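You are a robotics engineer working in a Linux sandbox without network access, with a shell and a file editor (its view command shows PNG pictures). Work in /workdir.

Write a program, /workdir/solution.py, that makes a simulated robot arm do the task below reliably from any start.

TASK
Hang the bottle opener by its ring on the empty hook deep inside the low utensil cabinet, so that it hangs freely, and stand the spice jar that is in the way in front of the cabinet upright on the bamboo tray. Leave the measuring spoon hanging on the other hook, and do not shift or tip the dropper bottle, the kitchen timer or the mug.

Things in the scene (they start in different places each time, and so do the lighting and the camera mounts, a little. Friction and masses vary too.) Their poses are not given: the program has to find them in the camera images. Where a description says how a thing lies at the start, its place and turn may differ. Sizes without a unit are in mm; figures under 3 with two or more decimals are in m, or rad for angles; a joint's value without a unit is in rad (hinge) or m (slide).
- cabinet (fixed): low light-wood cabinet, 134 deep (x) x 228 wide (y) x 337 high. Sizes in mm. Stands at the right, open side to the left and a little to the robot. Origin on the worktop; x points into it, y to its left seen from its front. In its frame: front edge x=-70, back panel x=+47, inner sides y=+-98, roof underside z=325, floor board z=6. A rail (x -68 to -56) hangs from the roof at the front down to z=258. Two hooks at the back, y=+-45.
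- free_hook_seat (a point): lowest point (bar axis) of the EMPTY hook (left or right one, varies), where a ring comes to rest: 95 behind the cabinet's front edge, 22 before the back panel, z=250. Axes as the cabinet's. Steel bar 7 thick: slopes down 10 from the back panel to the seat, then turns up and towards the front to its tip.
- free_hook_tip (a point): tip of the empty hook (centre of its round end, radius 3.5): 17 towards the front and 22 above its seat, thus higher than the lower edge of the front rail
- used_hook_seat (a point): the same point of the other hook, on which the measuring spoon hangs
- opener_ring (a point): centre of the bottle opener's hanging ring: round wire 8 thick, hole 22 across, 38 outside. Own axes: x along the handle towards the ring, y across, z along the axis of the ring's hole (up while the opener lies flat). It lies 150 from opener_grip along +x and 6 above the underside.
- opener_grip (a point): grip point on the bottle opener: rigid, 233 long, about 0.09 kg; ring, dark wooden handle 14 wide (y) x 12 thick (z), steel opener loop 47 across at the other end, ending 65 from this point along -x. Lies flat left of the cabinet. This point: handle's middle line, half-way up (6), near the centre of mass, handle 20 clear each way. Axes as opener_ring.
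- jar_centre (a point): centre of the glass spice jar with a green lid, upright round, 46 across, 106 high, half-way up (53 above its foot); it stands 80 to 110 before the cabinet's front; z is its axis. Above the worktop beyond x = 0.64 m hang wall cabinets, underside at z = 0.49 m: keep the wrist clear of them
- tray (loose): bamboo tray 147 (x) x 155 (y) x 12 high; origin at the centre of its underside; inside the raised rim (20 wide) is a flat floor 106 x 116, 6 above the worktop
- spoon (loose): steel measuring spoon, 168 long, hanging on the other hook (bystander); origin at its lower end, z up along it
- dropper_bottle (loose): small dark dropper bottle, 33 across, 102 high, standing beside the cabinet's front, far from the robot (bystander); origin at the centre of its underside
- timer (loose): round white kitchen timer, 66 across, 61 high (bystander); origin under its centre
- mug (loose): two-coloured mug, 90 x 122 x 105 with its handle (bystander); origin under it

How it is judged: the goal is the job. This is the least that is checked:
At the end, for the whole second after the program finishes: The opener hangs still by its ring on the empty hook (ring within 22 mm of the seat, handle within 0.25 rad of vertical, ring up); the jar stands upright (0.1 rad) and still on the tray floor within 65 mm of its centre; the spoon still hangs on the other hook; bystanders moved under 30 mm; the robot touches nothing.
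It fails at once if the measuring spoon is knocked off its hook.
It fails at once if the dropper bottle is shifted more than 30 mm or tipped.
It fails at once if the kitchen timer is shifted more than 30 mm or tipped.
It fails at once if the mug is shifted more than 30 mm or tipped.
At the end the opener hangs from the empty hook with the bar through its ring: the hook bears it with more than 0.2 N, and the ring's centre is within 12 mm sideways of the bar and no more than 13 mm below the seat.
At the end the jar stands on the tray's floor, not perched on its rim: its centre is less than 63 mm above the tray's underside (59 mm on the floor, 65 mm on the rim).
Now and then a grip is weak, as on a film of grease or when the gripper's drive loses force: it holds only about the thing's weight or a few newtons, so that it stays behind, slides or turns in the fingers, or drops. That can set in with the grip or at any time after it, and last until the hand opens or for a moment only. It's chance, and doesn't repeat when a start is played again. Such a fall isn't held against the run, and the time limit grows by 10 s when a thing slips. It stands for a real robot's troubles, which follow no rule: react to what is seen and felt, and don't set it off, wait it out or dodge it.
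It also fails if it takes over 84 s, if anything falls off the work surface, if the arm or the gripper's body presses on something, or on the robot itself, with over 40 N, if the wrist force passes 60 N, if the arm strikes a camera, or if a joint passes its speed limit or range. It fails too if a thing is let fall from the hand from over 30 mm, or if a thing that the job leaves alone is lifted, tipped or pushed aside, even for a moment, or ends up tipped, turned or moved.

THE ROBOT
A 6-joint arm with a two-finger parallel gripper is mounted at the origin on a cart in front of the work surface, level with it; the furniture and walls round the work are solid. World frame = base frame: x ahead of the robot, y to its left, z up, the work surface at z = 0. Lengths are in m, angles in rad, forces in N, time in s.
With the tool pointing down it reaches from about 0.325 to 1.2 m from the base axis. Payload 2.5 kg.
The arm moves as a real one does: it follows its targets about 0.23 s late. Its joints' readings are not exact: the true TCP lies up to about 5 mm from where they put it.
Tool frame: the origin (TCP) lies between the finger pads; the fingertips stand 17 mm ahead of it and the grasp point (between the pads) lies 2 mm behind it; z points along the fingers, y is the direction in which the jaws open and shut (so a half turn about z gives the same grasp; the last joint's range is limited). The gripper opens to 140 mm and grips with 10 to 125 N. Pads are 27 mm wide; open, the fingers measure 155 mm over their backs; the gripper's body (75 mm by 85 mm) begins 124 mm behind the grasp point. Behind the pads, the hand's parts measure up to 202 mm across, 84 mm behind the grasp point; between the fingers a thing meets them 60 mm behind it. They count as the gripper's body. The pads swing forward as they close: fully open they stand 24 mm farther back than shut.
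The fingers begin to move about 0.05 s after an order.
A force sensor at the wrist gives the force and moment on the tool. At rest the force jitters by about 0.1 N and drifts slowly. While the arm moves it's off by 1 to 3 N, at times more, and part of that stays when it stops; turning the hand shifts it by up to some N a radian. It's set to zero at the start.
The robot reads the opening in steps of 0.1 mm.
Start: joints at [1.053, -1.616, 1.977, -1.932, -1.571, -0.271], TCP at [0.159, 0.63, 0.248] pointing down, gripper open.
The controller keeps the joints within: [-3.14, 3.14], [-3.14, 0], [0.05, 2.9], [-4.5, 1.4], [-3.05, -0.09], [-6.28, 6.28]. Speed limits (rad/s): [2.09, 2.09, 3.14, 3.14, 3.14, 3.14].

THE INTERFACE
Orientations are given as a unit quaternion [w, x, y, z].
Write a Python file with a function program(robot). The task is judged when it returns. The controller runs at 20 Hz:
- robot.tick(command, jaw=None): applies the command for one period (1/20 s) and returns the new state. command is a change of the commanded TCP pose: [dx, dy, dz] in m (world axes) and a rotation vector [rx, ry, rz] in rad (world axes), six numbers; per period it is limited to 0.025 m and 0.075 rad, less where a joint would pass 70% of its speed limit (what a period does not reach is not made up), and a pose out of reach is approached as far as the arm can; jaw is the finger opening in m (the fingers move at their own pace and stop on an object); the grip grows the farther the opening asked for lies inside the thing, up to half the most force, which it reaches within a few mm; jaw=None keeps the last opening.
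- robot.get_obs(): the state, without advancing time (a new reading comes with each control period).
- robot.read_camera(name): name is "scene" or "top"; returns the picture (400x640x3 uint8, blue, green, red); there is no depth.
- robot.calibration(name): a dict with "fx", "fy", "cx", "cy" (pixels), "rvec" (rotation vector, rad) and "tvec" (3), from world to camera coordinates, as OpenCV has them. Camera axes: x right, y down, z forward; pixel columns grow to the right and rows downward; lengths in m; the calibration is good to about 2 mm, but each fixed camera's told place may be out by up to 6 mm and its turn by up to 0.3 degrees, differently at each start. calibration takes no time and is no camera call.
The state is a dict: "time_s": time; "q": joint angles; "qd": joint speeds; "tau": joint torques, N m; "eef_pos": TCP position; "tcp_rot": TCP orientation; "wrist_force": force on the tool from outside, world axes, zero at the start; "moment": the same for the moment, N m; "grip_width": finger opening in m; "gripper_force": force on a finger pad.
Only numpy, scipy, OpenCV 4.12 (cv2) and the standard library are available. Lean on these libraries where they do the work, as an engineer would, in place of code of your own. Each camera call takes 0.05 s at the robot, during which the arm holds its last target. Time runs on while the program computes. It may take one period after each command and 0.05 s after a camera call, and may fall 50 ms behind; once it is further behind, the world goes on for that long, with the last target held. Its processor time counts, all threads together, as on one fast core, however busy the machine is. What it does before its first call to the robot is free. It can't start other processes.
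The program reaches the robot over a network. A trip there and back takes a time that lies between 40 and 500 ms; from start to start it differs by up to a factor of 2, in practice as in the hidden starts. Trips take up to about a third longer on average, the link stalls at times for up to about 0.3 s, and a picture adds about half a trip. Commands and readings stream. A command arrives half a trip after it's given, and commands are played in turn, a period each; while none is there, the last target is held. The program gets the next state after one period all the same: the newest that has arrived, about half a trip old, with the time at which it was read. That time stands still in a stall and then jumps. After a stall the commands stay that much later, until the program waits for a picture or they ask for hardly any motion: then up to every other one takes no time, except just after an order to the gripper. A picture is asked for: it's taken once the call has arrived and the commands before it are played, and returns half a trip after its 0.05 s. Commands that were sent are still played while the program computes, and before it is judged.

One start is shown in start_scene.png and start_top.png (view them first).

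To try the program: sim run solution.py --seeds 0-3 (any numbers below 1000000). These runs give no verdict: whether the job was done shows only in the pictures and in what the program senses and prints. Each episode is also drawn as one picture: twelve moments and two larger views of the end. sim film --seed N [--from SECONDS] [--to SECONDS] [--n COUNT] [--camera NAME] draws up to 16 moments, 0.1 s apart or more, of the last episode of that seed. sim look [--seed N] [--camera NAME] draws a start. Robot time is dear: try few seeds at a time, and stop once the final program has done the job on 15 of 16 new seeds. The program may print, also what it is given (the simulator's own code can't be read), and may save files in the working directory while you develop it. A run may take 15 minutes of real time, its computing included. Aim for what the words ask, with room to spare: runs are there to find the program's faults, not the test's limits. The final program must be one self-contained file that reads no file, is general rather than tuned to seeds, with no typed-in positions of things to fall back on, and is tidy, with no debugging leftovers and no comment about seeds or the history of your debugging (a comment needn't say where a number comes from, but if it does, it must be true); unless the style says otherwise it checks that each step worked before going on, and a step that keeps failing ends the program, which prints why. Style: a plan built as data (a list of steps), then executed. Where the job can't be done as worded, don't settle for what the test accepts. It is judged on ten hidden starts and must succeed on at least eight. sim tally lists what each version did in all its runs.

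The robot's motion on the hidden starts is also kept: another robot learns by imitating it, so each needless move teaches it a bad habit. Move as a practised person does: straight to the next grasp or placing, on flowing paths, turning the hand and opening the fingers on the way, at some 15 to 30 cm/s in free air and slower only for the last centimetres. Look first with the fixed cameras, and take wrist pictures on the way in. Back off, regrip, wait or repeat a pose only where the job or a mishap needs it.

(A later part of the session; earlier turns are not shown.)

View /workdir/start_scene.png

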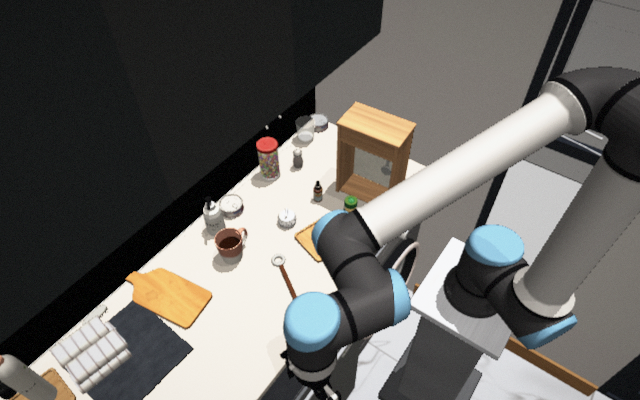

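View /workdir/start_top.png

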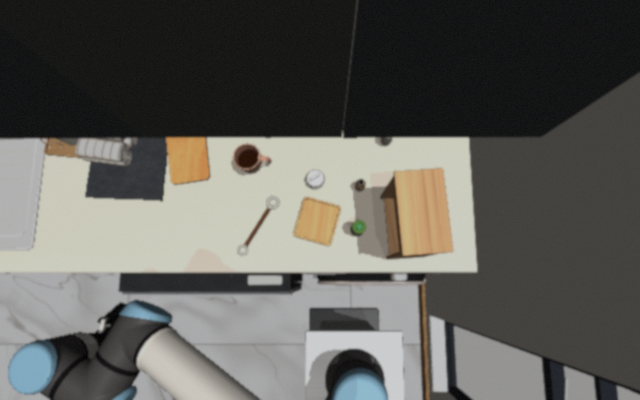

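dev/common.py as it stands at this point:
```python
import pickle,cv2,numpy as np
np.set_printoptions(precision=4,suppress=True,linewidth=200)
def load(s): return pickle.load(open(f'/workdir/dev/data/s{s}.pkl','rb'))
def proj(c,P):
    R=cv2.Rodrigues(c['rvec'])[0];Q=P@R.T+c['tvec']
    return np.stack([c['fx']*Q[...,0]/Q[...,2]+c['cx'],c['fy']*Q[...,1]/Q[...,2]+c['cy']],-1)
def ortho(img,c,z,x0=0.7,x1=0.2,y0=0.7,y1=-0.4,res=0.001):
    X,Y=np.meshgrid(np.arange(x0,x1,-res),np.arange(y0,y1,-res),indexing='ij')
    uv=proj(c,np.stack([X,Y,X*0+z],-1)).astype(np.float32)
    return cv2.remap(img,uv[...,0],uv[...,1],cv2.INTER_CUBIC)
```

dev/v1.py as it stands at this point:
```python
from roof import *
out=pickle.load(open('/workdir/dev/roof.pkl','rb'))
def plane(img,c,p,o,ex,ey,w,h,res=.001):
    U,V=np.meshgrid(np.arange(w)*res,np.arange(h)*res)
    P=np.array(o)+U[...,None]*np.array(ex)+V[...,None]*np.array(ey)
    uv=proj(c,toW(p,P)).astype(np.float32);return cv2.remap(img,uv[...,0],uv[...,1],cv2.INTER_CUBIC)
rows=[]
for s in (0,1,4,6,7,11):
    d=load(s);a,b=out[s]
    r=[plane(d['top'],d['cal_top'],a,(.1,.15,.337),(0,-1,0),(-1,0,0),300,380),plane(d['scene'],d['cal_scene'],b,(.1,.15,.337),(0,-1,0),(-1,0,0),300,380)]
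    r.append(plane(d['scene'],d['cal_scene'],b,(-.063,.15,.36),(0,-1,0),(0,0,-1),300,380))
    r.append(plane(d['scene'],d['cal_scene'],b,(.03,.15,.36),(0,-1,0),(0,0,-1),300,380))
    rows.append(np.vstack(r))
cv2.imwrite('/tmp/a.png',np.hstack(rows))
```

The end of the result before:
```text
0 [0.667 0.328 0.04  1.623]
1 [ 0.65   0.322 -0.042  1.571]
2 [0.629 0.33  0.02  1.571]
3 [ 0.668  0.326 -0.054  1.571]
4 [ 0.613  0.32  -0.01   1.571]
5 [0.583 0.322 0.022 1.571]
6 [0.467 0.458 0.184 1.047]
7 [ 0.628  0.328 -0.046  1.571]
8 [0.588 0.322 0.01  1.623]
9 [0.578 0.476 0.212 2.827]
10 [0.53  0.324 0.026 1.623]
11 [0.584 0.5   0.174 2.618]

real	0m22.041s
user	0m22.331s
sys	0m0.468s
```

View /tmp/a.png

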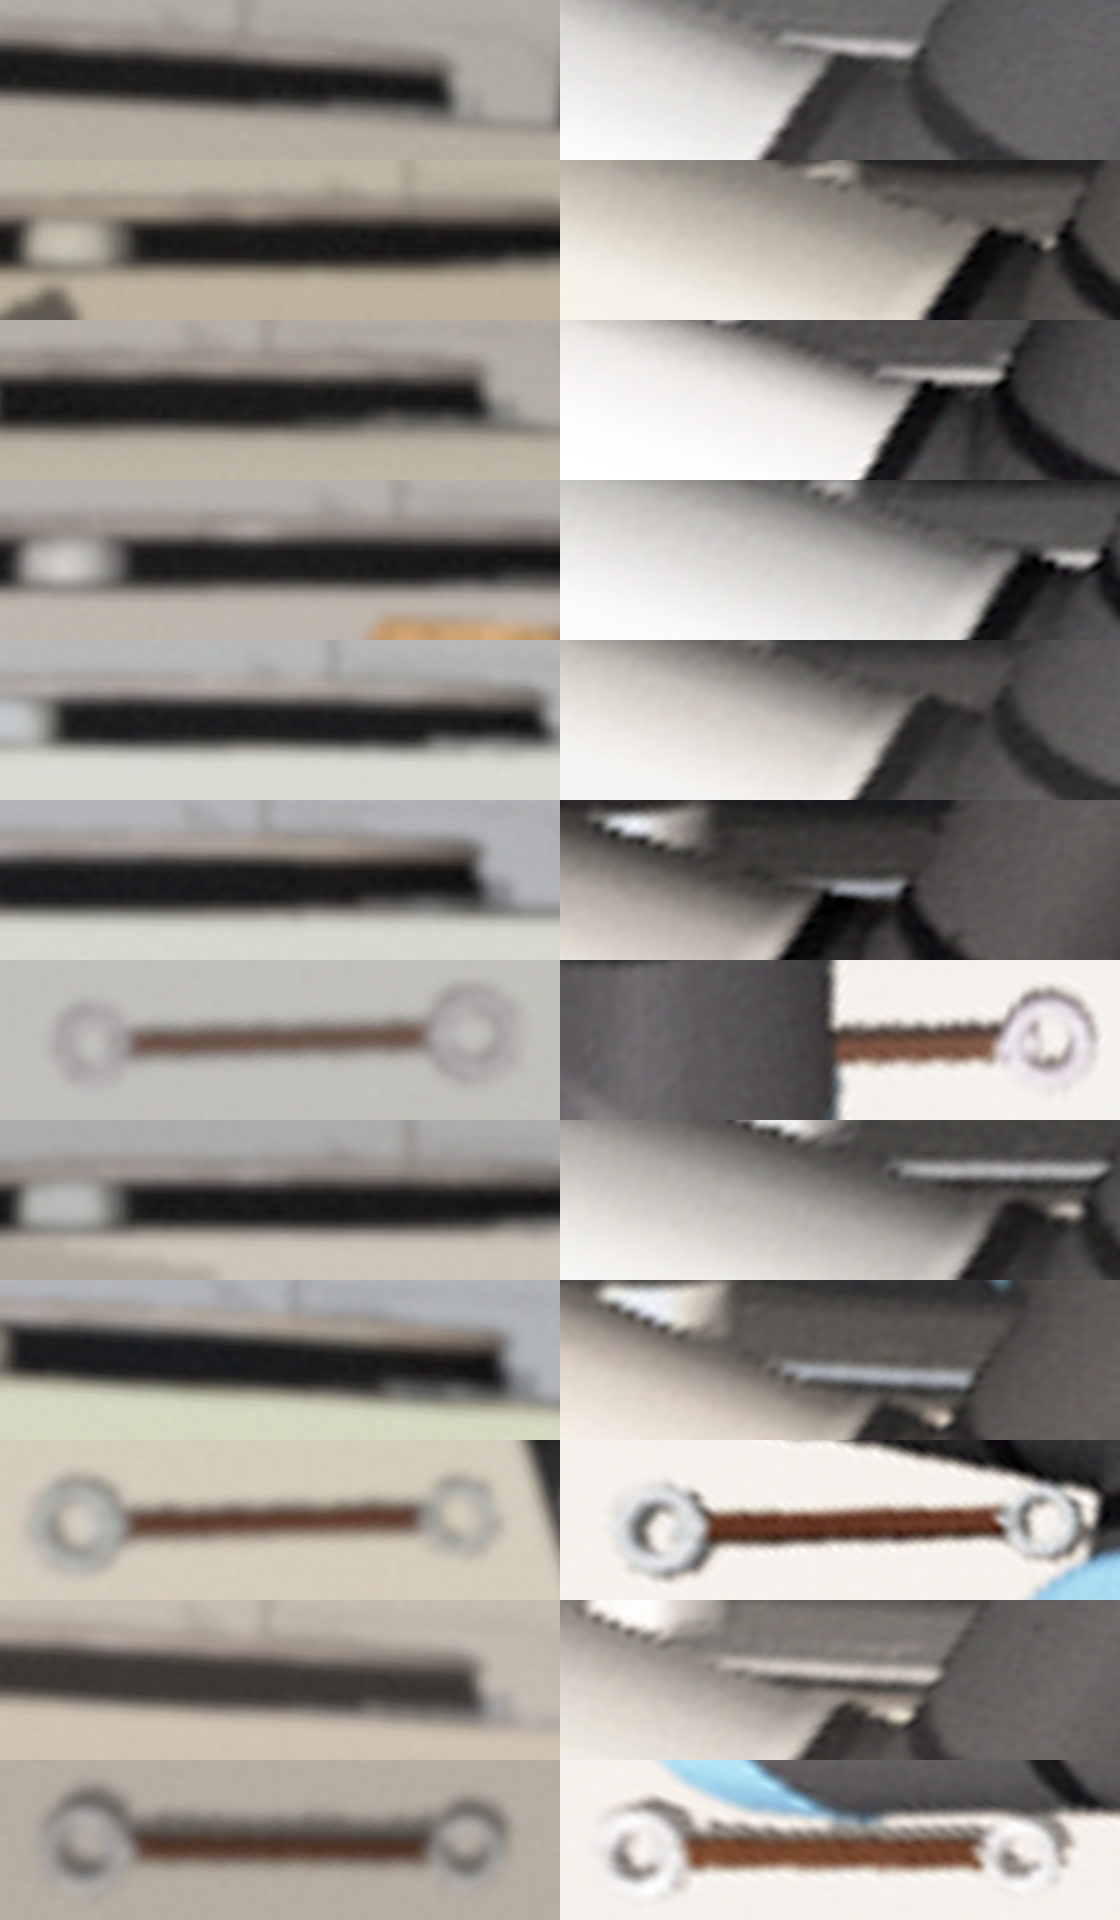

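```bash
cd /workdir/dev; cat > p0_head.py <<'E'
"""Stand the spice jar on the tray, then hang the bottle opener on the empty hook.

Units are m, rad, N and s. A hand pose is (x, y, z, heading, lean): the jaws always
open horizontally, across the heading, and lean tips the fingers from straight down
towards the heading.
"""
import itertools
from dataclasses import dataclass, field

import cv2
import numpy as np
from scipy.ndimage import gaussian_filter1d, uniform_filter1d
from scipy.optimize import least_squares
from scipy.spatial.transform import Rotation

cv2.setNumThreads(1)

PERIOD = 0.05
EX, EY, EZ = np.eye(3)

# Cabinet, in its own frame.
FRONT, BACK_PANEL, INNER_SIDE, FLOOR_BOARD = -0.070, 0.047, 0.098, 0.006
ROOF_X, ROOF_Y, ROOF_Z = (-0.0735, 0.0605), 0.114, 0.337
RAIL_EDGE = 0.258
HOOK_Y = 0.045
HOOK_TIP, HOOK_SEAT = np.array([0.008, 0.272]), np.array([0.025, 0.250])  # (x, z)
SPOON_BOWL = (0.024, 0.115)  # (x, z)

# Opener, along its handle from the grip point.
RING_AT, RING_RADIUS = 0.150, 0.019
LOOP_AT, LOOP_RADIUS = -0.0415, 0.0235
HANDLE = (-0.018, 0.131)
HANDLE_WIDTH, HANDLE_Z = 0.014, 0.006

JAR_RADIUS, JAR_HEIGHT = 0.023, 0.106
TRAY_HALF, TRAY_FLOOR, TRAY_RIM = 0.0755, 0.006, 0.012


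class Failure(Exception):
    """A step did not work."""


def direction(angle):
    return np.array([np.cos(angle), np.sin(angle), 0.0])


def wrap(angle):
    return (angle + np.pi) % (2 * np.pi) - np.pi


@dataclass
class Frame:
    """An upright frame on the worktop."""
    x: float
    y: float
    yaw: float

    @property
    def axes(self):
        return np.array([direction(self.yaw), direction(self.yaw + np.pi / 2), EZ])

    def world(self, points):
        return np.asarray(points) @ self.axes + [self.x, self.y, 0.0]

    def local(self, points):
        return (np.asarray(points) - [self.x, self.y, 0.0]) @ self.axes.T


E
cat > p1_vision.py <<'E'
# ---------------------------------------------------------------- cameras

@dataclass
class Camera:
    focal: np.ndarray
    centre: np.ndarray
    rotation: np.ndarray
    place: np.ndarray

    @classmethod
    def told(cls, c):
        rotation = Rotation.from_rotvec(np.ravel(c["rvec"])).as_matrix()
        return cls(np.array([c["fx"], c["fy"]]), np.array([c["cx"], c["cy"]]),
                   rotation, -rotation.T @ np.ravel(c["tvec"]))

    def corrected(self, turn, shift):
        return Camera(self.focal, self.centre, cv2.Rodrigues(turn)[0] @ self.rotation,
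                      self.place + shift)

    def project(self, points):
        p = (np.asarray(points) - self.place) @ self.rotation.T
        return p[..., :2] / p[..., 2:] * self.focal + self.centre

    def sample(self, image, points):
        """The image's values at a 2-d array of world points."""
        return sample(image, self.project(points))


def sample(image, pixels):
    return cv2.remap(image, pixels.astype(np.float32), None, cv2.INTER_LINEAR,
                     borderMode=cv2.BORDER_REPLICATE)


def grid(origin, row_axis, rows, column_axis, columns):
    return origin + rows[:, None, None] * row_axis + columns[None, :, None] * column_axis


def steps(half, step):
    return np.arange(-round(half / step), round(half / step) + 1) * step


CELL = 0.004


def worktop(z):
    """Points at height z over the part of the worktop that the job can take up."""
    return grid(z * EZ, EX, np.arange(0.30, 0.80, CELL), EY, np.arange(-0.48, 0.72, CELL))


def worktop_colour(camera, image):
    colours = camera.sample(image, worktop(0.0)[::3, ::3]).reshape(-1, 3).astype(np.float32)
    return np.median(colours[colours[:, 0] >= np.median(colours[:, 0])], axis=0)


class Picture:
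    """Colour cues of one picture, scaled so that the bare worktop is white."""

    def __init__(self, image, white):
        self.colour = image.astype(np.float32) / white
        blue, green, red = cv2.split(self.colour)
        self.light = (blue + green + red) / 3
        self.yellow = red - blue
        self.wood = (red - blue) / (red + blue + 0.08)
        self.red = (red - green) / (red + green + 0.12)
        self.green = green - np.maximum(red, blue)


def box(x, y, half_x, half_y, yaw):
    """Distance outside a turned rectangle."""
    along, across = x * np.cos(yaw) + y * np.sin(yaw), y * np.cos(yaw) - x * np.sin(yaw)
    return np.maximum(abs(along) - half_x, abs(across) - half_y)


def contrast_kernel(distance, border, gap=0.0):
    """Mean over a shape less the mean over a border round it."""
    inside = np.clip(0.5 - distance / CELL, 0, 1)
    outside = (distance > gap) & (distance < gap + border)
    return (inside / inside.sum() - outside / outside.sum()).astype(np.float32)


def best_match(cue, points, kernels, allowed=True):
    """Where on a grid a cue fits one of the kernels best: score, point, kernel number."""
    best = (-np.inf, None, None)
    for number, kernel in enumerate(kernels):
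        score = np.where(allowed, cv2.filter2D(cue, -1, kernel), -np.inf)
        cell = np.unravel_index(np.argmax(score), score.shape)
        if score[cell] > best[0]:
            best = (score[cell], points[cell], number)
    return best


def kernel_cells(half):
    return np.meshgrid(steps(half, CELL), steps(half, CELL), indexing="ij")


def disc_kernel(radius, border=0.012):
    return contrast_kernel(np.hypot(*kernel_cells(radius + border)) - radius, border)


CABINET_YAWS = np.radians(np.arange(-116, -33, 4))
ROOF_KERNELS = [contrast_kernel(box(*kernel_cells(0.15), np.ptp(ROOF_X) / 2, ROOF_Y, yaw), 0.016)
                for yaw in CABINET_YAWS]
TRAY_KERNELS = [contrast_kernel(box(*kernel_cells(0.124), TRAY_HALF, TRAY_HALF, yaw), 0.012)
                for yaw in np.radians(np.arange(0, 90, 10))]
HANDLE_YAWS = np.radians(np.arange(0, 180, 6))
HANDLE_KERNELS = [contrast_kernel(box(*kernel_cells(0.096), np.ptp(HANDLE) / 2, 0.006, yaw),
                                  0.010, gap=0.006) for yaw in HANDLE_YAWS]


# ---------------------------------------------------------------- finding things

def cabinet_edges():
    """Edges that show the cabinet's pose: camera, colour cue and ends in its frame.

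    Seen from above, the cue is higher to the left of the line from end to end.
    """
    near, far = ROOF_X
    corners = [(near, -ROOF_Y, ROOF_Z), (far, -ROOF_Y, ROOF_Z), (far, ROOF_Y, ROOF_Z),
               (near, ROOF_Y, ROOF_Z)]
    edges = [(name, cue, corners[i], corners[(i + 1) % 4]) for name in ("top", "scene")
             for i, cue in enumerate(("yellow", "yellow", "yellow", "light"))]
    edges += [("scene", "wood", (BACK_PANEL, 0.0, FLOOR_BOARD), (BACK_PANEL, 0.09, FLOOR_BOARD)),
              ("scene", "wood", (BACK_PANEL, INNER_SIDE, 0.01), (BACK_PANEL, INNER_SIDE, 0.13)),
              ("scene", "wood", (-0.064, 0.01, RAIL_EDGE), (-0.064, -0.08, RAIL_EDGE))]
    return [(name, cue, np.array(ends)) for name, cue, *ends in edges]


def left_normal(ends):
    along = (ends[1] - ends[0]) / np.linalg.norm(ends[1] - ends[0])
    return np.array([along[1], -along[0]])


def trace_edge(cue, ends, reach):
    """Sub-pixel points of the steepest rise of a cue across a line in the picture."""
    normal, offsets = left_normal(ends), steps(reach + 1, 0.25)
    line = np.linspace(*ends, 58)[5:-5]
    profiles = sample(cue, line[:, None] + offsets[:, None] * normal)
    profiles = profiles.reshape(8, -1, len(offsets)).mean(axis=1)
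    rise = gaussian_filter1d(profiles, 2.5, axis=1, order=1, mode="nearest")[:, 4:-4]
    weight = np.maximum(rise - 0.7 * rise.max(axis=1, keepdims=True), 1e-9)
    found = weight @ offsets[4:-4] / weight.sum(axis=1)
    return line.reshape(8, -1, 2).mean(axis=1) + found[:, None] * normal


def find_cabinet(cameras, pictures):
    """The cabinet's frame, and both cameras corrected so that they agree on it."""
    points = worktop(ROOF_Z)[:, :150]
    roof = sum(camera.sample(np.float32((pictures[name].wood > 0.08)
                                        & (pictures[name].colour[..., 2] > 0.75)), points)
               for name, camera in cameras.items()) / 2
    score, centre, number = best_match(roof, points, ROOF_KERNELS)
    if score < 0.4:
        raise Failure("the cabinet is not to be seen")
    yaw = CABINET_YAWS[number]
    fit = np.r_[(centre - np.mean(ROOF_X) * direction(yaw))[:2], yaw, np.zeros(12)]
    edges = cabinet_edges()
    mount_doubt = np.tile(np.repeat([0.0022, 0.003], 3), 2)

    def unpack(values):
        mounts = values[3:].reshape(2, 2, 3) * mount_doubt.reshape(2, 2, 3)
        return Frame(*values[:3]), {name: cameras[name].corrected(*mount)
                                    for name, mount in zip(cameras, mounts)}

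    def lines(values):
        frame, corrected = unpack(values)
        return [corrected[name].project(frame.world(ends)) for name, _, ends in edges]

    def misses(values):
        return np.concatenate([(seen - ends[0]) @ left_normal(ends)
                               for seen, ends in zip(traced, lines(values))])

    for reach in (6.0, 3.0, 1.5):
        traced = [trace_edge(getattr(pictures[name], cue), ends, reach)
                  for (name, cue, _), ends in zip(edges, lines(fit))]
        weight = 2.0 / np.hypot(1.0, misses(fit) / (reach / 3))
        fit = least_squares(lambda v: np.r_[weight * misses(v), v[3:]], fit,
                            method="lm", max_nfev=40).x
    if np.median(abs(misses(fit))) > 0.6:
        raise Failure("the cabinet's edges do not fit its shape")
    return unpack(fit)


def spoon_likeness(camera, picture, cabinet, side):
    """How much the back panel under one hook looks like a spoon's bowl and stem."""
    rows, columns = np.arange(-0.030, 0.036, 0.001), steps(0.030, 0.001)
    bowl = np.array([SPOON_BOWL[0], side * HOOK_Y, SPOON_BOWL[1]])
    points = cabinet.world(grid(bowl, EZ, rows, EY, columns))
    z, y = np.meshgrid(rows[5:-5], columns[5:-5], indexing="ij")
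    spoon = np.float32((np.hypot(z, y) < 0.018) | ((z > 0) & (abs(y) < 0.005)))
    view = camera.sample(picture.light, points)
    return abs(cv2.matchTemplate(view, cv2.GaussianBlur(spoon, (0, 0), 2),
                                 cv2.TM_CCOEFF_NORMED)).max()


def find_free_side(camera, picture, cabinet):
    """+1 if the left hook is empty, -1 if the right. A side wall can hide the right one."""
    left, right = (spoon_likeness(camera, picture, cabinet, side) for side in (1, -1))
    return -1 if left > max(right, 0.6) else 1


def clear_of_cabinet(camera, cabinet, points):
    """Which of the points the cabinet leaves in the camera's view."""
    corners = list(itertools.product(ROOF_X, (-ROOF_Y, ROOF_Y), (0.0, ROOF_Z)))
    outline = cv2.convexHull(np.int32(camera.project(cabinet.world(corners))))
    return camera.sample(cv2.fillConvexPoly(np.ones((400, 640), np.float32), outline, 0),
                         points) > 0.5


def find_lid(camera, picture):
    """The centre of the jar's green lid, taking the jar to stand upright."""
    points = worktop(JAR_HEIGHT)
    score, lid, _ = best_match(camera.sample(picture.green, points), points,
                               [disc_kernel(JAR_RADIUS)])
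    if score < 0.06:
        raise Failure("the jar is not to be seen")
    points = grid(lid, EX, steps(0.034, 0.001), EY, steps(0.034, 0.001))
    green = camera.sample(picture.green, points)
    return points[green > 0.5 * np.percentile(green, 90)].mean(axis=0)


def find_tray(camera, picture, cabinet):
    points = worktop(TRAY_RIM)
    wood = np.clip((camera.sample(picture.wood, points) - 0.05) / 0.15, 0, 1)
    score, centre, _ = best_match(wood, points, TRAY_KERNELS,
                                  clear_of_cabinet(camera, cabinet, points))
    if score < 0.6:
        raise Failure("the tray is not to be seen")
    return centre * [1, 1, 0]


def find_bystanders(camera, picture, cabinet):
    """Upright cylinders (x, y, radius, height) round the bottle, the mug and the timer."""
    points = worktop(0.055)
    local, free = cabinet.local(points), clear_of_cabinet(camera, cabinet, points)
    light = camera.sample(picture.light, points)
    beside_front = (abs(local[..., 0] - FRONT + 0.08) < 0.07) & (abs(local[..., 1] - 0.14) < 0.07)
    bottle = best_match(-np.log(light + 0.1), points, [disc_kernel(0.0165)],
                        free & beside_front)[1]
    mug = best_match(camera.sample(picture.red - picture.yellow / 2, points), points,
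                     [disc_kernel(0.042)], free & (local[..., 0] < FRONT - 0.05))[1]
    for taken, radius in ((bottle, 0.05), (mug, 0.09)):
        free &= np.linalg.norm(points - taken, axis=-1) > radius
    timer = best_match(np.clip(light, 0.7, 1.2), points, [disc_kernel(0.028, 0.008)],
                       free & (points[..., 0] > 0.5))[1]
    return [(*bottle[:2], 0.020, 0.102), (*mug[:2], 0.077, 0.105), (*timer[:2], 0.036, 0.061)]


def centre_handle(camera, picture, middle, yaw):
    """Refine the middle and the direction of the brown handle on the worktop."""
    along, across = steps(0.095, 0.001), steps(0.018, 0.001)
    for _ in range(2):
        axis, side = direction(yaw), direction(yaw + np.pi / 2)
        red = camera.sample(picture.red, grid(middle, axis, along, side, across))
        brown = np.maximum(red - 0.5 * np.median(red.max(axis=1)), 1e-9)
        shaft = abs(along) < 0.06
        slope, offset = np.polyfit(along[shaft], (brown @ across / brown.sum(axis=1))[shaft], 1)
        length = along[brown.max(axis=1) > 1e-6]
        shift = (length[0] + length[-1]) / 2
        middle, yaw = middle + shift * axis + (offset + slope * shift) * side, yaw + slope
    return middle, yaw


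def ring_lead(camera, picture, middle, yaw):
    """Positive if the small ring lies towards yaw and the larger loop at the other end."""
    x, y = np.meshgrid(np.arange(0.075, 0.135, 0.001), steps(0.034, 0.001), indexing="ij")
    shapes = []
    for at, hole, radius in ((RING_AT, 0.011, RING_RADIUS), (LOOP_AT, 0.010, LOOP_RADIUS)):
        distance = np.hypot(x - abs(at - np.mean(HANDLE)), y)
        shapes.append(cv2.GaussianBlur(np.float32((distance > hole) & (distance < radius + 0.001)),
                                       (0, 0), 3)[3:-3, 3:-3])
    lead = 0.0
    for sign in (1, -1):
        points = grid(middle, sign * direction(yaw), x[:, 0], direction(yaw + np.pi / 2), y[0])
        colour = camera.sample(picture.colour, points)
        bare = np.median(np.r_[colour[:, 0], colour[:, -1], colour[-1]], axis=0)
        steel = np.linalg.norm(colour - bare, axis=-1)
        steel = np.minimum(steel, np.percentile(steel, 75))
        ring, loop = (cv2.matchTemplate(steel, shape, cv2.TM_CCOEFF_NORMED).max()
                      for shape in shapes)
        lead += sign * (ring - loop)
    return lead


def find_opener(camera, picture, cabinet):
    """The opener lying on the worktop: a frame at its grip point, x towards the ring."""
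    points = worktop(HANDLE_Z + 0.002)
    red = camera.sample(picture.red - np.maximum(picture.yellow - 0.2, 0) / 2, points)
    score, middle, number = best_match(np.clip(red, 0, 0.15), points, HANDLE_KERNELS,
                                       clear_of_cabinet(camera, cabinet, points))
    if score < 0.04:
        raise Failure("the opener is not to be seen on the worktop")
    middle, yaw = centre_handle(camera, picture, middle, HANDLE_YAWS[number])
    if ring_lead(camera, picture, middle, yaw) < 0:
        yaw += np.pi
    return Frame(*(middle - np.mean(HANDLE) * direction(yaw))[:2], yaw)


E
cat > tv.py <<'E'
import sys,time
from common import *
exec(open('p0_head.py').read()+open('p1_vision.py').read())
_bm=best_match;scores=[]
def best_match(*a,**k):
    r=_bm(*a,**k);scores.append(round(float(r[0]),2));return r
ims=[];W={}
seeds=range(int(sys.argv[1]),int(sys.argv[2]))
for s in seeds:
    d=load(s);t=time.process_time();scores.clear()
    cams={n:Camera.told(d['cal_'+n]) for n in('top','scene')}
    pics={n:Picture(d[n],worktop_colour(cams[n],d[n])) for n in cams}
    cab,cams=find_cabinet(cams,pics);t1=time.process_time()-t
    sp=[spoon_likeness(cams['scene'],pics['scene'],cab,k) for k in(1,-1)]
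    side=find_free_side(cams['scene'],pics['scene'],cab)
    c,p=cams['top'],pics['top']
    lid=find_lid(c,p);tray=find_tray(c,p,cab);by=find_bystanders(c,p,cab);op=find_opener(c,p,cab)
    t=time.process_time()-t
    lid2=find_lid(cams['scene'],pics['scene'])
    mid=op.world([np.mean(HANDLE),0,.008])
    print(s,np.round([cab.x,cab.y,np.degrees(cab.yaw)],3),np.round(sp,2),side,scores[:7],'lead %.2f'%ring_lead(c,p,mid,op.yaw),'lid',((lid2-lid)[:2]*1e3).round(1),'bottle',cab.local([*by[0][:2],0])[:2].round(3),'t %.2f %.2f'%(t1,t))
    W[s]=dict(cab=(cab.x,cab.y,cab.yaw),side=side,lid=lid,tray=tray,by=by,op=(op.x,op.y,op.yaw),cams={n:(k.rotation,k.place) for n,k in cams.items()})
    k=2;im=cv2.resize(d['top'],None,fx=k,fy=k,interpolation=cv2.INTER_CUBIC)
    def poly(P,col): cv2.polylines(im,[np.int32(((c.project(P)+.5)*k-.5)*16)],True,col,1,cv2.LINE_AA,4)
    def circ(p,r,col): poly(np.array([p+r*direction(a) for a in np.linspace(0,6.28,20)]),col)
    poly(cab.world([(ROOF_X[0],-ROOF_Y,ROOF_Z),(ROOF_X[1],-ROOF_Y,ROOF_Z),(ROOF_X[1],ROOF_Y,ROOF_Z),(ROOF_X[0],ROOF_Y,ROOF_Z)]),(255,0,0))
    circ(lid,.023,(0,0,255));circ(tray,.075,(255,0,0));circ(op.world([RING_AT,0,.006]),.026,(0,0,255))
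    for b in by:circ(np.array([b[0],b[1],.055]),b[2],(255,0,255))
    ims.append(im[250:580,320:1000])
pickle.dump(W,open('world_%s.pkl'%sys.argv[1],'wb'))
while len(ims)%3:ims.append(ims[0]*0)
cv2.imwrite('/tmp/a.png',np.vstack([np.hstack(ims[i:i+3]) for i in range(0,len(ims),3)]))
E
OMP_NUM_THREADS=1 python3 tv.py 0 12
```

View /tmp/a.png

```text
0 [  0.552  -0.195 -80.264] [0.88 0.41] -1 [0.78, 0.15, 0.82, 0.55, 0.1, 0.2, 0.08] lead 0.17 lid [-0.3  1.8] bottle [-0.136  0.153] t 0.32 0.60
1 [  0.528  -0.234 -64.662] [0.93 0.23] -1 [0.91, 0.15, 0.81, 0.63, 0.1, 0.19, 0.07] lead 0.34 lid [-0.6  0.5] bottle [-0.129  0.154] t 0.31 0.56
2 [  0.538  -0.253 -79.336] [0.92 0.22] -1 [0.69, 0.13, 0.82, 0.54, 0.1, 0.14, 0.08] lead 0.43 lid [-1.9  4.6] bottle [-0.114  0.158] t 0.23 0.45
3 [  0.53   -0.285 -69.377] [0.93 0.32] -1 [0.88, 0.16, 0.82, 0.58, 0.1, 0.2, 0.09] lead 0.23 lid [-0.9  0.5] bottle [-0.095  0.149] t 0.20 0.42
4 [  0.568  -0.281 -81.703] [0.93 0.39] -1 [0.88, 0.15, 0.81, 0.56, 0.12, 0.12, 0.09] lead 0.20 lid [-1.8  0.2] bottle [-0.101  0.148] t 0.31 0.55
5 [  0.551  -0.132 -89.417] [0.22 0.72] 1 [0.9, 0.15, 0.81, 0.57, 0.13, 0.13, 0.09] lead 0.19 lid [-1.2  0.7] bottle [-0.13   0.158] t 0.31 0.54
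6 [  0.558  -0.235 -61.029] [0.09 0.93] 1 [0.88, 0.14, 0.81, 0.48, 0.04, 0.11, 0.06] lead 0.18 lid [-1.3  0.6] bottle [-0.137  0.147] t 0.29 0.58
7 [  0.498  -0.155 -98.985] [0.87 0.47] -1 [0.86, 0.15, 0.82, 0.68, 0.12, 0.16, 0.09] lead 0.22 lid [-0.5 -1.8] bottle [-0.136  0.151] t 0.26 0.47
8 [  0.508  -0.266 -65.58 ] [0.31 0.92] 1 [0.84, 0.16, 0.81, 0.6, 0.12, 0.14, 0.11] lead 0.25 lid [ 0.2 -0.4] bottle [-0.136  0.149] t 0.27 0.50
9 [  0.521  -0.248 -78.862] [0.28 0.93] 1 [0.83, 0.15, 0.81, 0.62, 0.11, 0.13, 0.09] lead 0.18 lid [0.1 0. ] bottle [-0.107  0.159] t 0.25 0.53
10 [  0.557  -0.199 -78.35 ] [0.91 0.3 ] -1 [0.89, 0.13, 0.8, 0.49, 0.03, 0.19, 0.06] lead 0.32 lid [-1.2  1. ] bottle [-0.102  0.15 ] t 0.35 0.64
11 [  0.514  -0.134 -54.96 ] [0.35 0.91] 1 [0.88, 0.15, 0.83, 0.6, 0.1, 0.18, 0.1] lead 0.10 lid [328.3 368. ] bottle [-0.132  0.149] t 0.28 0.51
```

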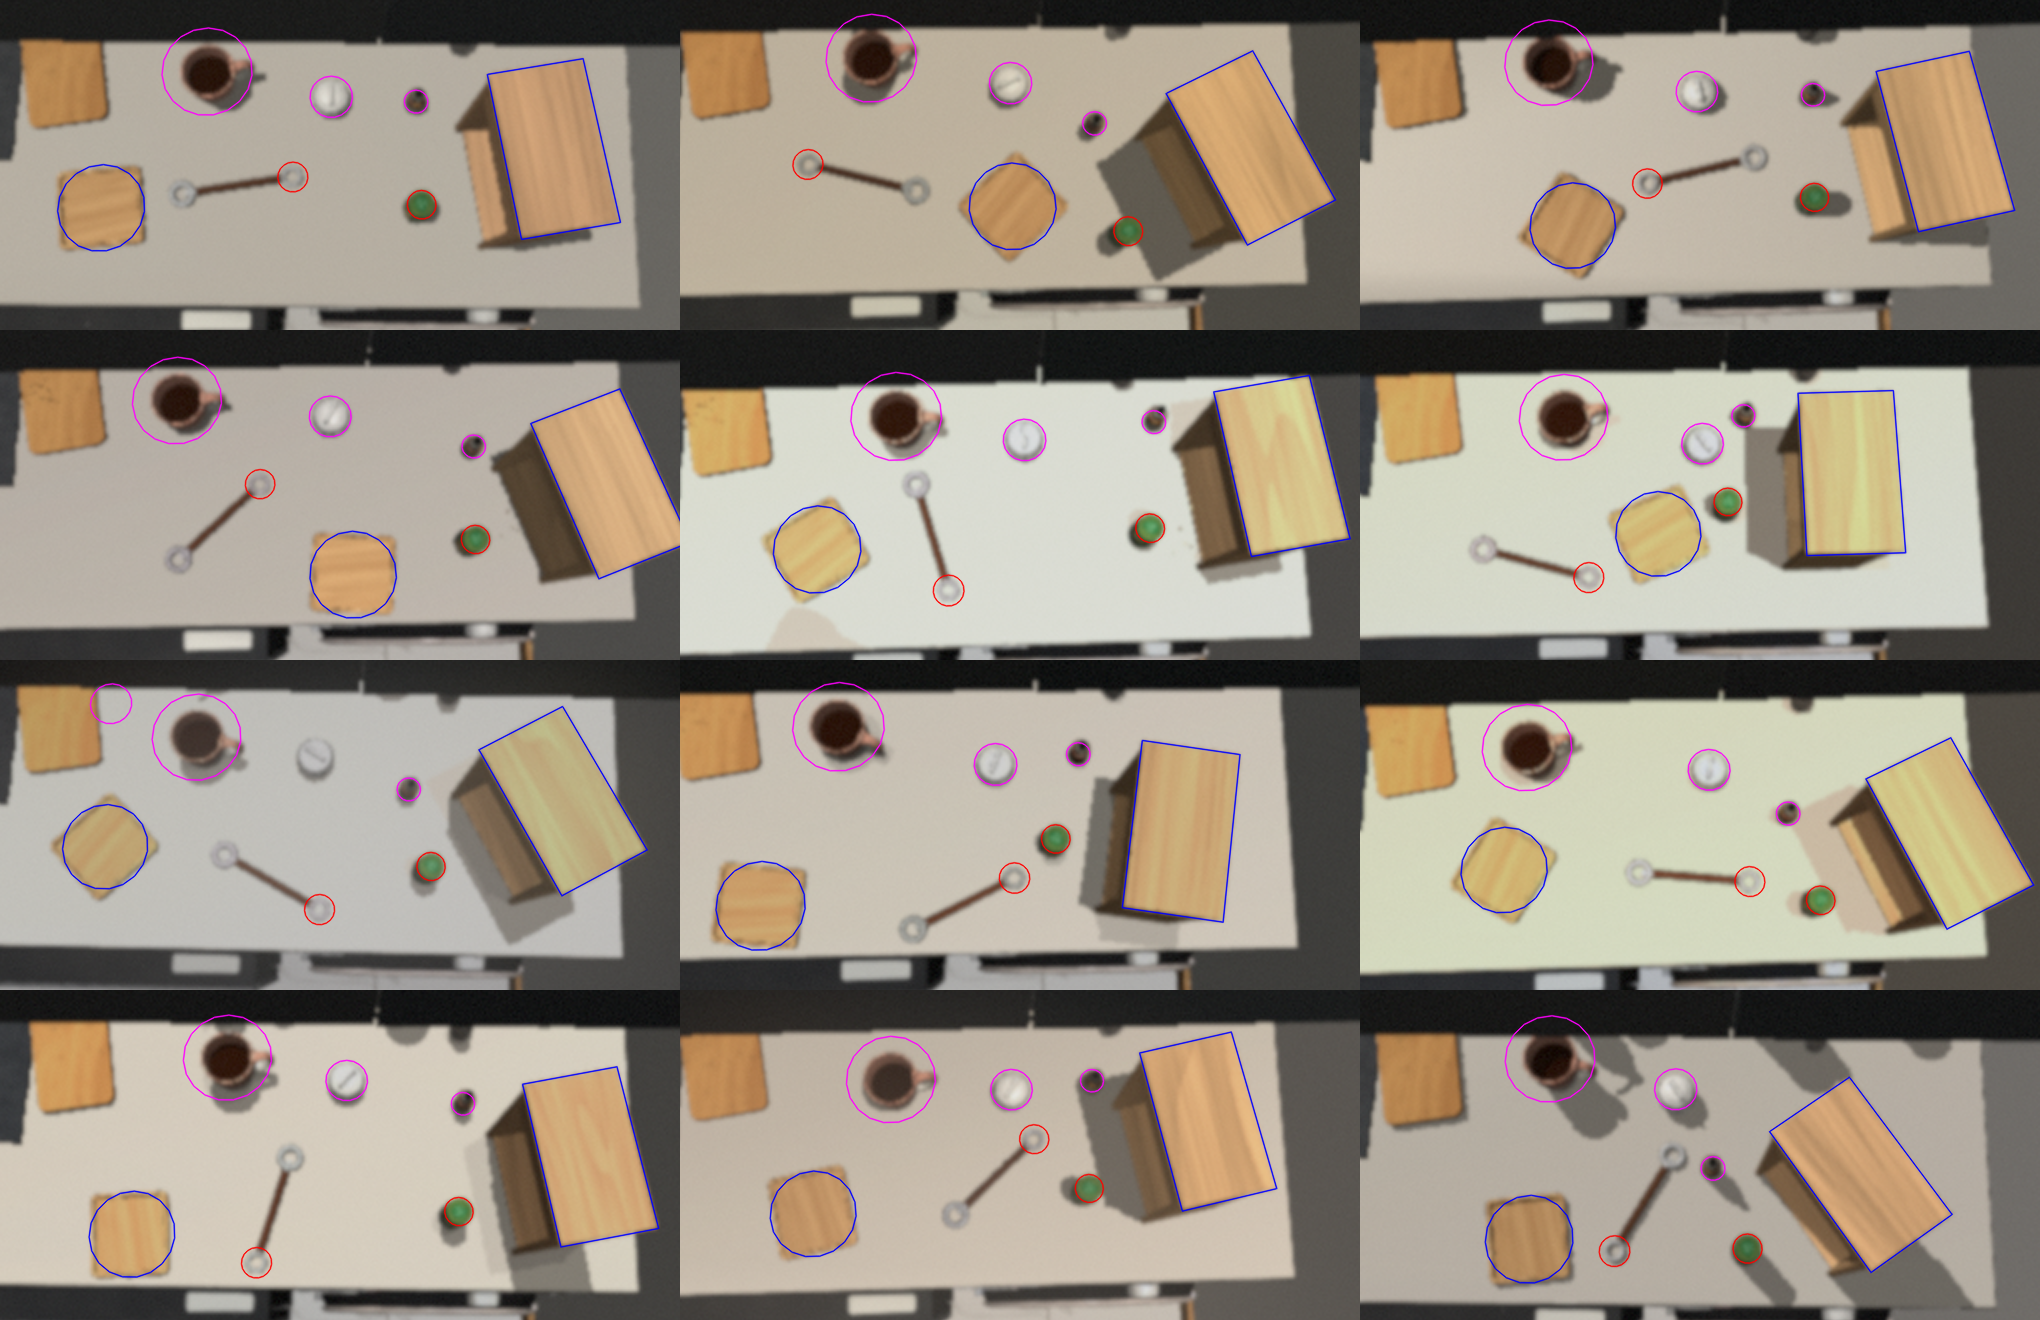

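```bash
cd /workdir/dev; cat > p2_model.py <<'E'
# ---------------------------------------------------------------- the arm's shape

SHOULDER_Z, UPPER_ARM, FOREARM = 0.1807, 0.6127, 0.57155
WRIST_SIDE, WRIST_LINK, WRIST_TO_TCP = 0.17415, 0.11985, 0.3425
JOINT_LOW = np.array([-3.14, -3.14, 0.05, -4.5, -3.05, -6.28])
JOINT_HIGH = np.array([3.14, 0.0, 2.9, 1.4, -0.09, 6.28])
JOINT_SPEED = np.array([2.09, 2.09, 3.14, 3.14, 3.14, 3.14])


def hand_axes(poses):
    """The hand's x, y and z axes for an array of poses."""
    heading, lean = poses[..., 3:4], poses[..., 4:5]
    ahead = np.cos(heading) * EX + np.sin(heading) * EY
    x, z = np.cos(lean) * ahead + np.sin(lean) * EZ, np.sin(lean) * ahead - np.cos(lean) * EZ
    return x, np.sin(heading) * EX - np.cos(heading) * EY, z


def hand_rotation(pose):
    return Rotation.from_matrix(np.stack(hand_axes(pose), axis=-1))


def dot(a, b):
    return np.sum(a * b, axis=-1)


def arm_joints(poses):
    """Joint angles for a run of poses (elbow up), and the points and axes along the arm."""
    x, _, z = hand_axes(poses)
    wrist = poses[:, :3] - WRIST_TO_TCP * z
    reach = np.maximum(np.hypot(wrist[:, 0], wrist[:, 1]), WRIST_SIDE)
    pan = np.arctan2(wrist[:, 1], wrist[:, 0]) - np.arcsin(WRIST_SIDE / reach)
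    out = np.cos(pan)[:, None] * EX + np.sin(pan)[:, None] * EY
    side = np.cross(EZ, out)
    link = np.cross(z, side)
    link /= np.linalg.norm(link, axis=1, keepdims=True)
    forearm_end = wrist - WRIST_LINK * link - WRIST_SIDE * side
    r, h = dot(forearm_end, out), forearm_end[:, 2] - SHOULDER_Z
    bend = np.arccos(np.clip((r * r + h * h - UPPER_ARM ** 2 - FOREARM ** 2)
                             / (2 * UPPER_ARM * FOREARM), -1, 1))
    rise = np.arctan2(h, r) + np.arctan2(FOREARM * np.sin(bend), UPPER_ARM + FOREARM * np.cos(bend))
    elbow = SHOULDER_Z * EZ + UPPER_ARM * (np.cos(rise)[:, None] * out + np.sin(rise)[:, None] * EZ)
    pitch = -np.arctan2(link[:, 2], dot(link, out)) - np.pi / 2 + rise - bend
    roll = np.unwrap(np.arctan2(dot(x, np.cross(z, link)), dot(x, link)))
    joints = np.stack([pan, -rise, bend, pitch, -np.arccos(dot(z, side)), roll], axis=1)
    return joints, (side, elbow, forearm_end, link, wrist)


class Balls:
    """A body as balls, for each pose of a run."""

    def __init__(self, *rods):
        """Each rod is (start, end, radius, number of balls)."""
        self.centres = np.concatenate([np.linspace(a, b, n, axis=1) for a, b, _, n in rods], axis=1)
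        self.radii = np.concatenate([np.full(n, radius) for _, _, radius, n in rods])

    def gap_to(self, other):
        apart = self.centres[:, :, None] - other.centres[:, None]
        return (np.sqrt(dot(apart, apart)) - self.radii[:, None] - other.radii).min()


def arm_balls(poses):
    """The arm up to the elbow, the forearm, and the wrist with the gripper's body."""
    joints, (side, elbow, forearm_end, link, wrist) = arm_joints(poses)
    z = hand_axes(poses)[2]
    shoulder = np.broadcast_to(SHOULDER_Z * EZ, side.shape)
    upper = Balls((0 * shoulder, shoulder, 0.085, 3),
                  (shoulder + 0.1 * side, shoulder + 0.2 * side, 0.08, 2),
                  (shoulder + 0.176 * side, elbow + 0.176 * side, 0.06, 10))
    fore = Balls((elbow + 0.039 * side, forearm_end + 0.039 * side, 0.045, 12))
    end = Balls((forearm_end + 0.02 * side, forearm_end + WRIST_SIDE * side, 0.055, 4),
                (wrist - 0.15 * link, wrist - 0.05 * link, 0.05, 3),
                (wrist - 0.03 * z, wrist + 0.175 * z, 0.05, 6))
    return joints, upper, fore, end


def finger_balls(poses, opening):
    _, y, z = hand_axes(poses)
    rods = []
    for side in (y, -y):
        tip, root, knuckle = (poses[:, :3] + out * side - back * z for out, back in
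                              ((opening / 2, 0.0), (0.022 + opening / 2, 0.062), (0.048, 0.14)))
        rods += [(tip, tip - 0.04 * z, 0.012, 3), (root, knuckle, 0.018, 5)]
    return Balls(*rods)


def box_distance(points, low, high):
    beyond = np.maximum(low - points, points - high)
    return np.linalg.norm(np.maximum(beyond, 0), axis=-1) + np.minimum(beyond.max(axis=-1), 0)


CABINET_BOXES = np.array([
    [(FRONT, INNER_SIDE, 0), (ROOF_X[1], ROOF_Y, ROOF_Z)],
    [(FRONT, -ROOF_Y, 0), (ROOF_X[1], -INNER_SIDE, ROOF_Z)],
    [(ROOF_X[0], -ROOF_Y, 0.325), (ROOF_X[1], ROOF_Y, ROOF_Z)],
    [(-0.068, -INNER_SIDE, RAIL_EDGE), (-0.056, INNER_SIDE, 0.325)],
    [(BACK_PANEL, -ROOF_Y, 0), (ROOF_X[1], ROOF_Y, ROOF_Z)]])
WALL_CABINETS = np.array([(0.64, -2.0, 0.49), (2.0, 2.0, 2.0)])


def room_around(balls, cabinet, cylinders):
    """The least gap between a body and the cabinets or any of the upright cylinders."""
    points = balls.centres
    gaps = [box_distance(cabinet.local(points)[:, :, None], *CABINET_BOXES.swapaxes(0, 1)).min(axis=2),
            box_distance(points, *WALL_CABINETS)]
    for x, y, radius, height in cylinders:
        beside, above = np.hypot(points[..., 0] - x, points[..., 1] - y) - radius, points[..., 2] - height
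        gaps.append(np.hypot(np.maximum(beside, 0), np.maximum(above, 0))
                    + np.minimum(np.maximum(beside, above), 0))
    return (np.min(gaps, axis=0) - balls.radii).min()


E
cat > tm.py <<'E'
from common import *
exec(open('p0_head.py').read()+open('p1_vision.py').read()+open('p2_model.py').read())
d=load(0);o=d['obs'];R=Rotation.from_quat(o['tcp_rot'],scalar_first=True).as_matrix()
pose=np.r_[o['eef_pos'],np.arctan2(R[1,0],R[0,0]),0]
print(hand_rotation(pose).as_matrix()-R)
j,u,f,e=arm_balls(pose[None]);print(j,o['q'])
ims=[]
for n in('top','scene'):
    c=Camera.told(d['cal_'+n]);im=cv2.resize(d[n],None,fx=1.5,fy=1.5)
    for b in(u,f,e,finger_balls(pose[None],.14)):
        for p,r in zip(b.centres[0],b.radii):
            z=(c.rotation@(p-c.place))[2];cv2.circle(im,np.int32(c.project(p)*1.5),int(r/z*c.focal[0]*1.5),(0,0,255),1)
    ims.append(im)
cv2.imwrite('/tmp/a.png',np.hstack(ims))
E
python3 tm.py
```

View /tmp/a.png

```text
[[ 0.  0.  0.]
 [ 0.  0.  0.]
 [ 0.  0. -0.]]
[[ 1.0527 -1.6169  1.9783 -1.9321 -1.5708 -0.2713]] [ 1.053  -1.6163  1.9774 -1.9319 -1.5708 -0.271 ]
```

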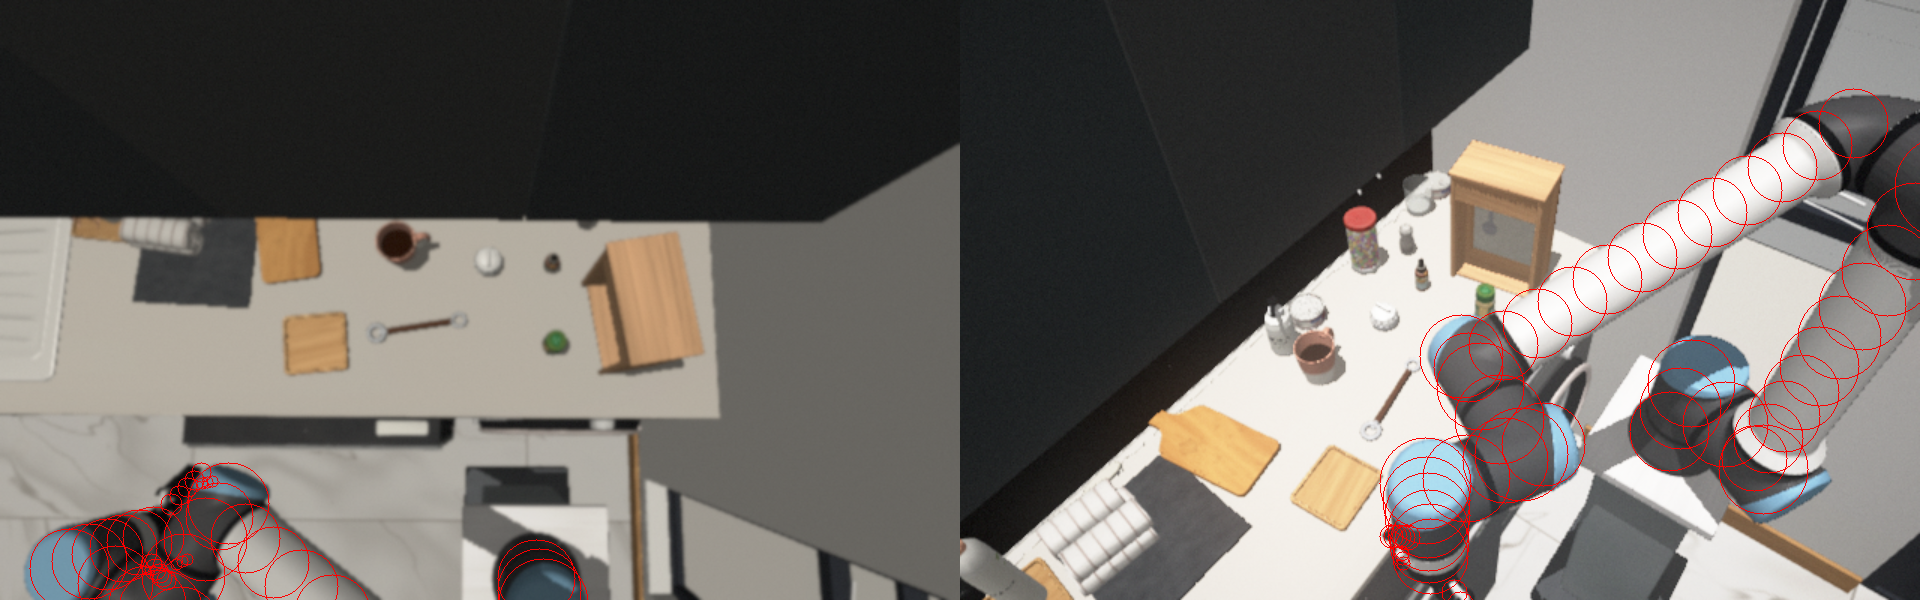

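```bash
cd /workdir/dev; sed -i 's/upper = Balls((0 \* shoulder, shoulder, 0.085, 3),/upper = Balls((0 * shoulder, shoulder + 0.02 * EZ, 0.085, 3),/' p2_model.py; cat > tp.py <<'E'
from common import *
exec(open('p0_head.py').read()+open('p1_vision.py').read()+open('p2_model.py').read())
bar=np.r_[np.linspace([8,0,272],[25,0,250],40),np.linspace([25,0,250],[47,0,260],40)]
def clr(c,e,beta=np.radians(15)):
    a=np.cos(e)*direction(beta)+np.sin(e)*EZ;s=direction(beta+np.pi/2);t=np.linspace(0,6.283,90)[:,None]
    w=c+15*(np.cos(t)*a+np.sin(t)*s)
    return min(np.linalg.norm(w[:,None]-bar,axis=2).min()-7.5,47-w[:,0].max()-4)
for e in(62,70,80,90):
    print(e,end=': ')
    for x in (8,13,18,22,25,28,31,34):
        zs=np.arange(-7,7,.5)+np.interp(x,[8,25,47],[272,251,258]);v=[clr(np.array([x,0,z]),np.radians(e)) for z in zs];print(f'({x},{zs[np.argmax(v)]:.0f}) {max(v):.1f}',end='  ')
    print()
W=pickle.load(open('world_0.pkl','rb'))
def hand(ring,h,e,al):
    p=np.r_[0,0,0,h,e-al];x,y,z=hand_axes(p);zt=.003+.017*np.cos(al)+.0135*np.sin(al)
    x0,_,z0=hand_axes(np.r_[0,0,0,0,-al]);v=np.array([.142,0,.006-zt])
    p[:3]=ring-(v@x0)*x-(v@z0)*z;return p
def ev(poses,w,op):
    cab=Frame(*w['cab']);j,u,f,e=arm_balls(poses);fg=finger_balls(poses,op);cyl=w['by']+[(*w['tray'][:2],.03,.112)]
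    lim=np.minimum(j-JOINT_LOW,JOINT_HIGH-j)[:,:5].min()
    return '%4d%4d%4d%4d %5.2f'%(1e3*min(room_around(f,cab,cyl),room_around(e,cab,cyl)),1e3*room_around(fg,cab,cyl),1e3*u.gap_to(e),1e3*(e.centres[...,2]-e.radii).min(),lim)
print('arm fingers self table jointmargin')
for s,w in W.items():
    op=Frame(*w['op']);cab=Frame(*w['cab']);print(s,'pick',end=' ')
    for al in np.radians([0,10,20,30]):
        print(ev(hand(op.world([.15,0,.006]),op.yaw,0,al)[None],w,.044),end=' |')
    print('  jar',ev(np.array([[*w['lid'][:2],.085,cab.yaw,0]]),dict(w,tray=np.ones(3)),.08))
    for side in(1,-1):
      print('   hang%2d'%side,end='')
      for al in np.radians([0,10,20,30]):
        P=np.array([hand(cab.world([x,side*.045,z]),cab.yaw+side*.26,np.radians(e),al) for x,z,e in((-.03,.229,62),(-.007,.279,62),(.018,.258,62),(.028,.252,90))])
        print(ev(P,w,.03),end=' |')
      print()
E
python3 tp.py
```

```text
62: (8,271) 6.4  (13,265) 5.8  (18,259) 5.9  (22,254) 5.8  (25,254) 4.3  (28,253) 3.1  (31,253) 1.8  (34,254) 1.2  
70: (8,270) 5.7  (13,265) 4.8  (18,259) 4.8  (22,254) 5.1  (25,252) 4.9  (28,253) 3.8  (31,253) 3.0  (34,254) 2.6  
80: (8,270) 4.7  (13,265) 3.4  (18,259) 3.2  (22,255) 3.8  (25,252) 4.7  (28,252) 4.9  (31,253) 4.5  (34,254) 4.2  
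90: (8,268) 3.5  (13,265) 1.6  (18,259) 1.3  (22,256) 2.2  (25,254) 3.5  (28,252) 5.0  (31,253) 5.6  (34,253) 5.1  
arm fingers self table jointmargin
0 pick   93  57 303 137  0.64 |  88  55 290 137  0.61 |  92  55 277 130  0.58 |  81  56 268 119  0.56 |  jar   41  77 243 202  0.49
   hang 1  45  16 187 -89 -0.30 |  55  18 184 -23  0.05 |  51  18 194  50  0.38 |  29  17 208 122  0.37 |
   hang-1  53  16 254 -89 -0.13 |  70  18 234  89  0.08 |  51  18 231 117  0.26 |  29  17 231 143  0.44 |
1 pick  103  74 292 137  0.61 |  93  68 321 137  0.70 |  93  62 349 130  0.79 |  87  58 373 119  0.87 |  jar   46  81 203 202  0.40
   hang 1  12  16  67 -89 -0.57 |  58  18  62 -27 -0.31 |  51  18  87  37  0.03 |  29  17 127 103  0.21 |
   hang-1 -36  16 131 -89 -0.35 | -12  18 136 -18  0.08 |  33  18 149  60  0.29 |  29  17 164 133  0.30 |
2 pick   67  37 263 137  0.54 |  86  36 257 137  0.53 | 104  35 254 130  0.52 | 102  34 253 119  0.52 |  jar   38  75 242 202  0.49
   hang 1  54  16 160 -89 -0.36 |  70  18 156 -25 -0.05 |  51  18 170  44  0.29 |  29  17 193 113  0.34 |
   hang-1  69  16 223 -89 -0.18 |  70  18 224  25  0.13 |  51  18 222 114  0.29 |  29  17 215 143  0.42 |
3 pick  131 109 280 137  0.59 |  98  98 292 137  0.61 |  84  87 304 130  0.65 |  92  76 318 119  0.69 |  jar   39  81 237 202  0.48
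   hang 1   0  16  92 -89 -0.51 |   5  18  87 -27 -0.24 |  13  18 111  37  0.08 |  29  17 151 104  0.26 |
   hang-1 -44  16 154 -89 -0.30 | -60  18 158 -18  0.13 | -30  18 168  61  0.32 |  29  17 185 134  0.34 |
4 pick   68  72 299 137  0.63 |  90  74 252 137  0.51 | 111  74 203 130  0.40 | 131  74 156 119  0.29 |  jar   29  65 263 202  0.54
   hang 1  54  16 201 -89 -0.28 |  68  18 194 -25  0.03 |  51  18 205  44  0.37 |  29  17 227 114  0.42 |
   hang-1  18  16 253 -89 -0.11 |  70  18 254  29  0.13 |  44  18 256 117  0.29 |  29  17 250 143  0.47 |
5 pick  141 116 308 137  0.66 | 145 114 271 137  0.56 | 135 113 234 130  0.47 | 114 114 193 119  0.38 |  jar   41  38 276 202  0.57
   hang 1 -63  16 232 -89 -0.17 | -25  18 238  -3  0.22 |  25  18 247  85  0.35 |  15  17 232 143  0.45 |
   hang-1  -8  16 327  60  0.18 |  14  18 315  89  0.22 |  22  18 298 117  0.33 |   1  17 286 143  0.47 |
6 pick  133 121 242 137  0.49 | 154 131 202 137  0.40 | 174 139 160 130  0.31 | 193 139 121 119  0.23 |  jar   51  59 236 202  0.48
   hang 1  25  16  77 -89 -0.54 |  70  18  74 -27 -0.28 |  51  18  99  37  0.05 |  29  17 144 103  0.25 |
   hang-1  71  16 141 -89 -0.33 |  70  18 144 -21  0.06 |  51  18 157  55  0.30 |  29  17 176 127  0.33 |
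7 pick   92 187 174 137  0.34 |  66 179 182 137  0.36 |  42 167 195 130  0.38 |  17 152 211 119  0.41 |  jar   34  70 255 202  0.52
   hang 1  52  16 228 -89 -0.18 |  23  18 234  31  0.12 |  12  18 219 117  0.29 |  -1  17 213 143  0.41 |
   hang-1  13  16 332  60  0.29 |  31  18 317  89  0.32 |  12  18 304 117  0.40 | -11  17 286 143  0.51 |
8 pick  125  95 225 137  0.45 | 133  92 211 137  0.42 | 108  89 201 130  0.40 |  80  86 195 119  0.38 |  jar   40  71 213 202  0.42
   hang 1   0  16  47 -89 -0.62 |  52  18  42 -27 -0.36 |  51  18  70  37 -0.03 |  29  17 113 102  0.19 |
   hang-1  55  16 112 -89 -0.39 |  70  18 116 -21 -0.00 |  51  18 133  55  0.25 |  29  17 152 127  0.27 |
9 pick  104 114 259 137  0.53 | 149 124 220 137  0.44 | 168 133 180 130  0.35 | 163 133 145 119  0.27 |  jar   37  73 227 202  0.45
   hang 1  46  16 140 -89 -0.40 |  70  18 137 -25 -0.10 |  51  18 155  43  0.25 |  29  17 174 113  0.30 |
   hang-1  73  16 207 -89 -0.21 |  70  18 209  23  0.14 |  51  18 207 111  0.30 |  29  17 199 143  0.38 |
10 pick  104 105 228 137  0.46 |  66 104 255 137  0.52 |  30  98 283 130  0.59 |  -5  83 309 119  0.66 |  jar   36  71 239 202  0.48
   hang 1  48  16 182 -89 -0.31 |  59  18 179 -24  0.02 |  51  18 189  48  0.37 |  29  17 207 119  0.37 |
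   hang-1  46  16 246 -89 -0.14 |  70  18 240  78  0.09 |  51  18 229 117  0.27 |  29  17 228 143  0.45 |
11 pick   40  27 266 137  0.55 |  77  37 234 137  0.47 |  91  46 200 130  0.39 | 105  46 173 119  0.33 |  jar   42  62 194 202  0.38
   hang 1 -24  16  25 -89 -0.70 |  27  18  18 -27 -0.45 |  51  18  46  37 -0.10 |  29  17  78 103  0.13 |
   hang-1  40  16  91 -89 -0.44 |  70  18  98 -18 -0.01 |  51  18 115  61  0.22 |  29  17 118 134  0.21 |
```

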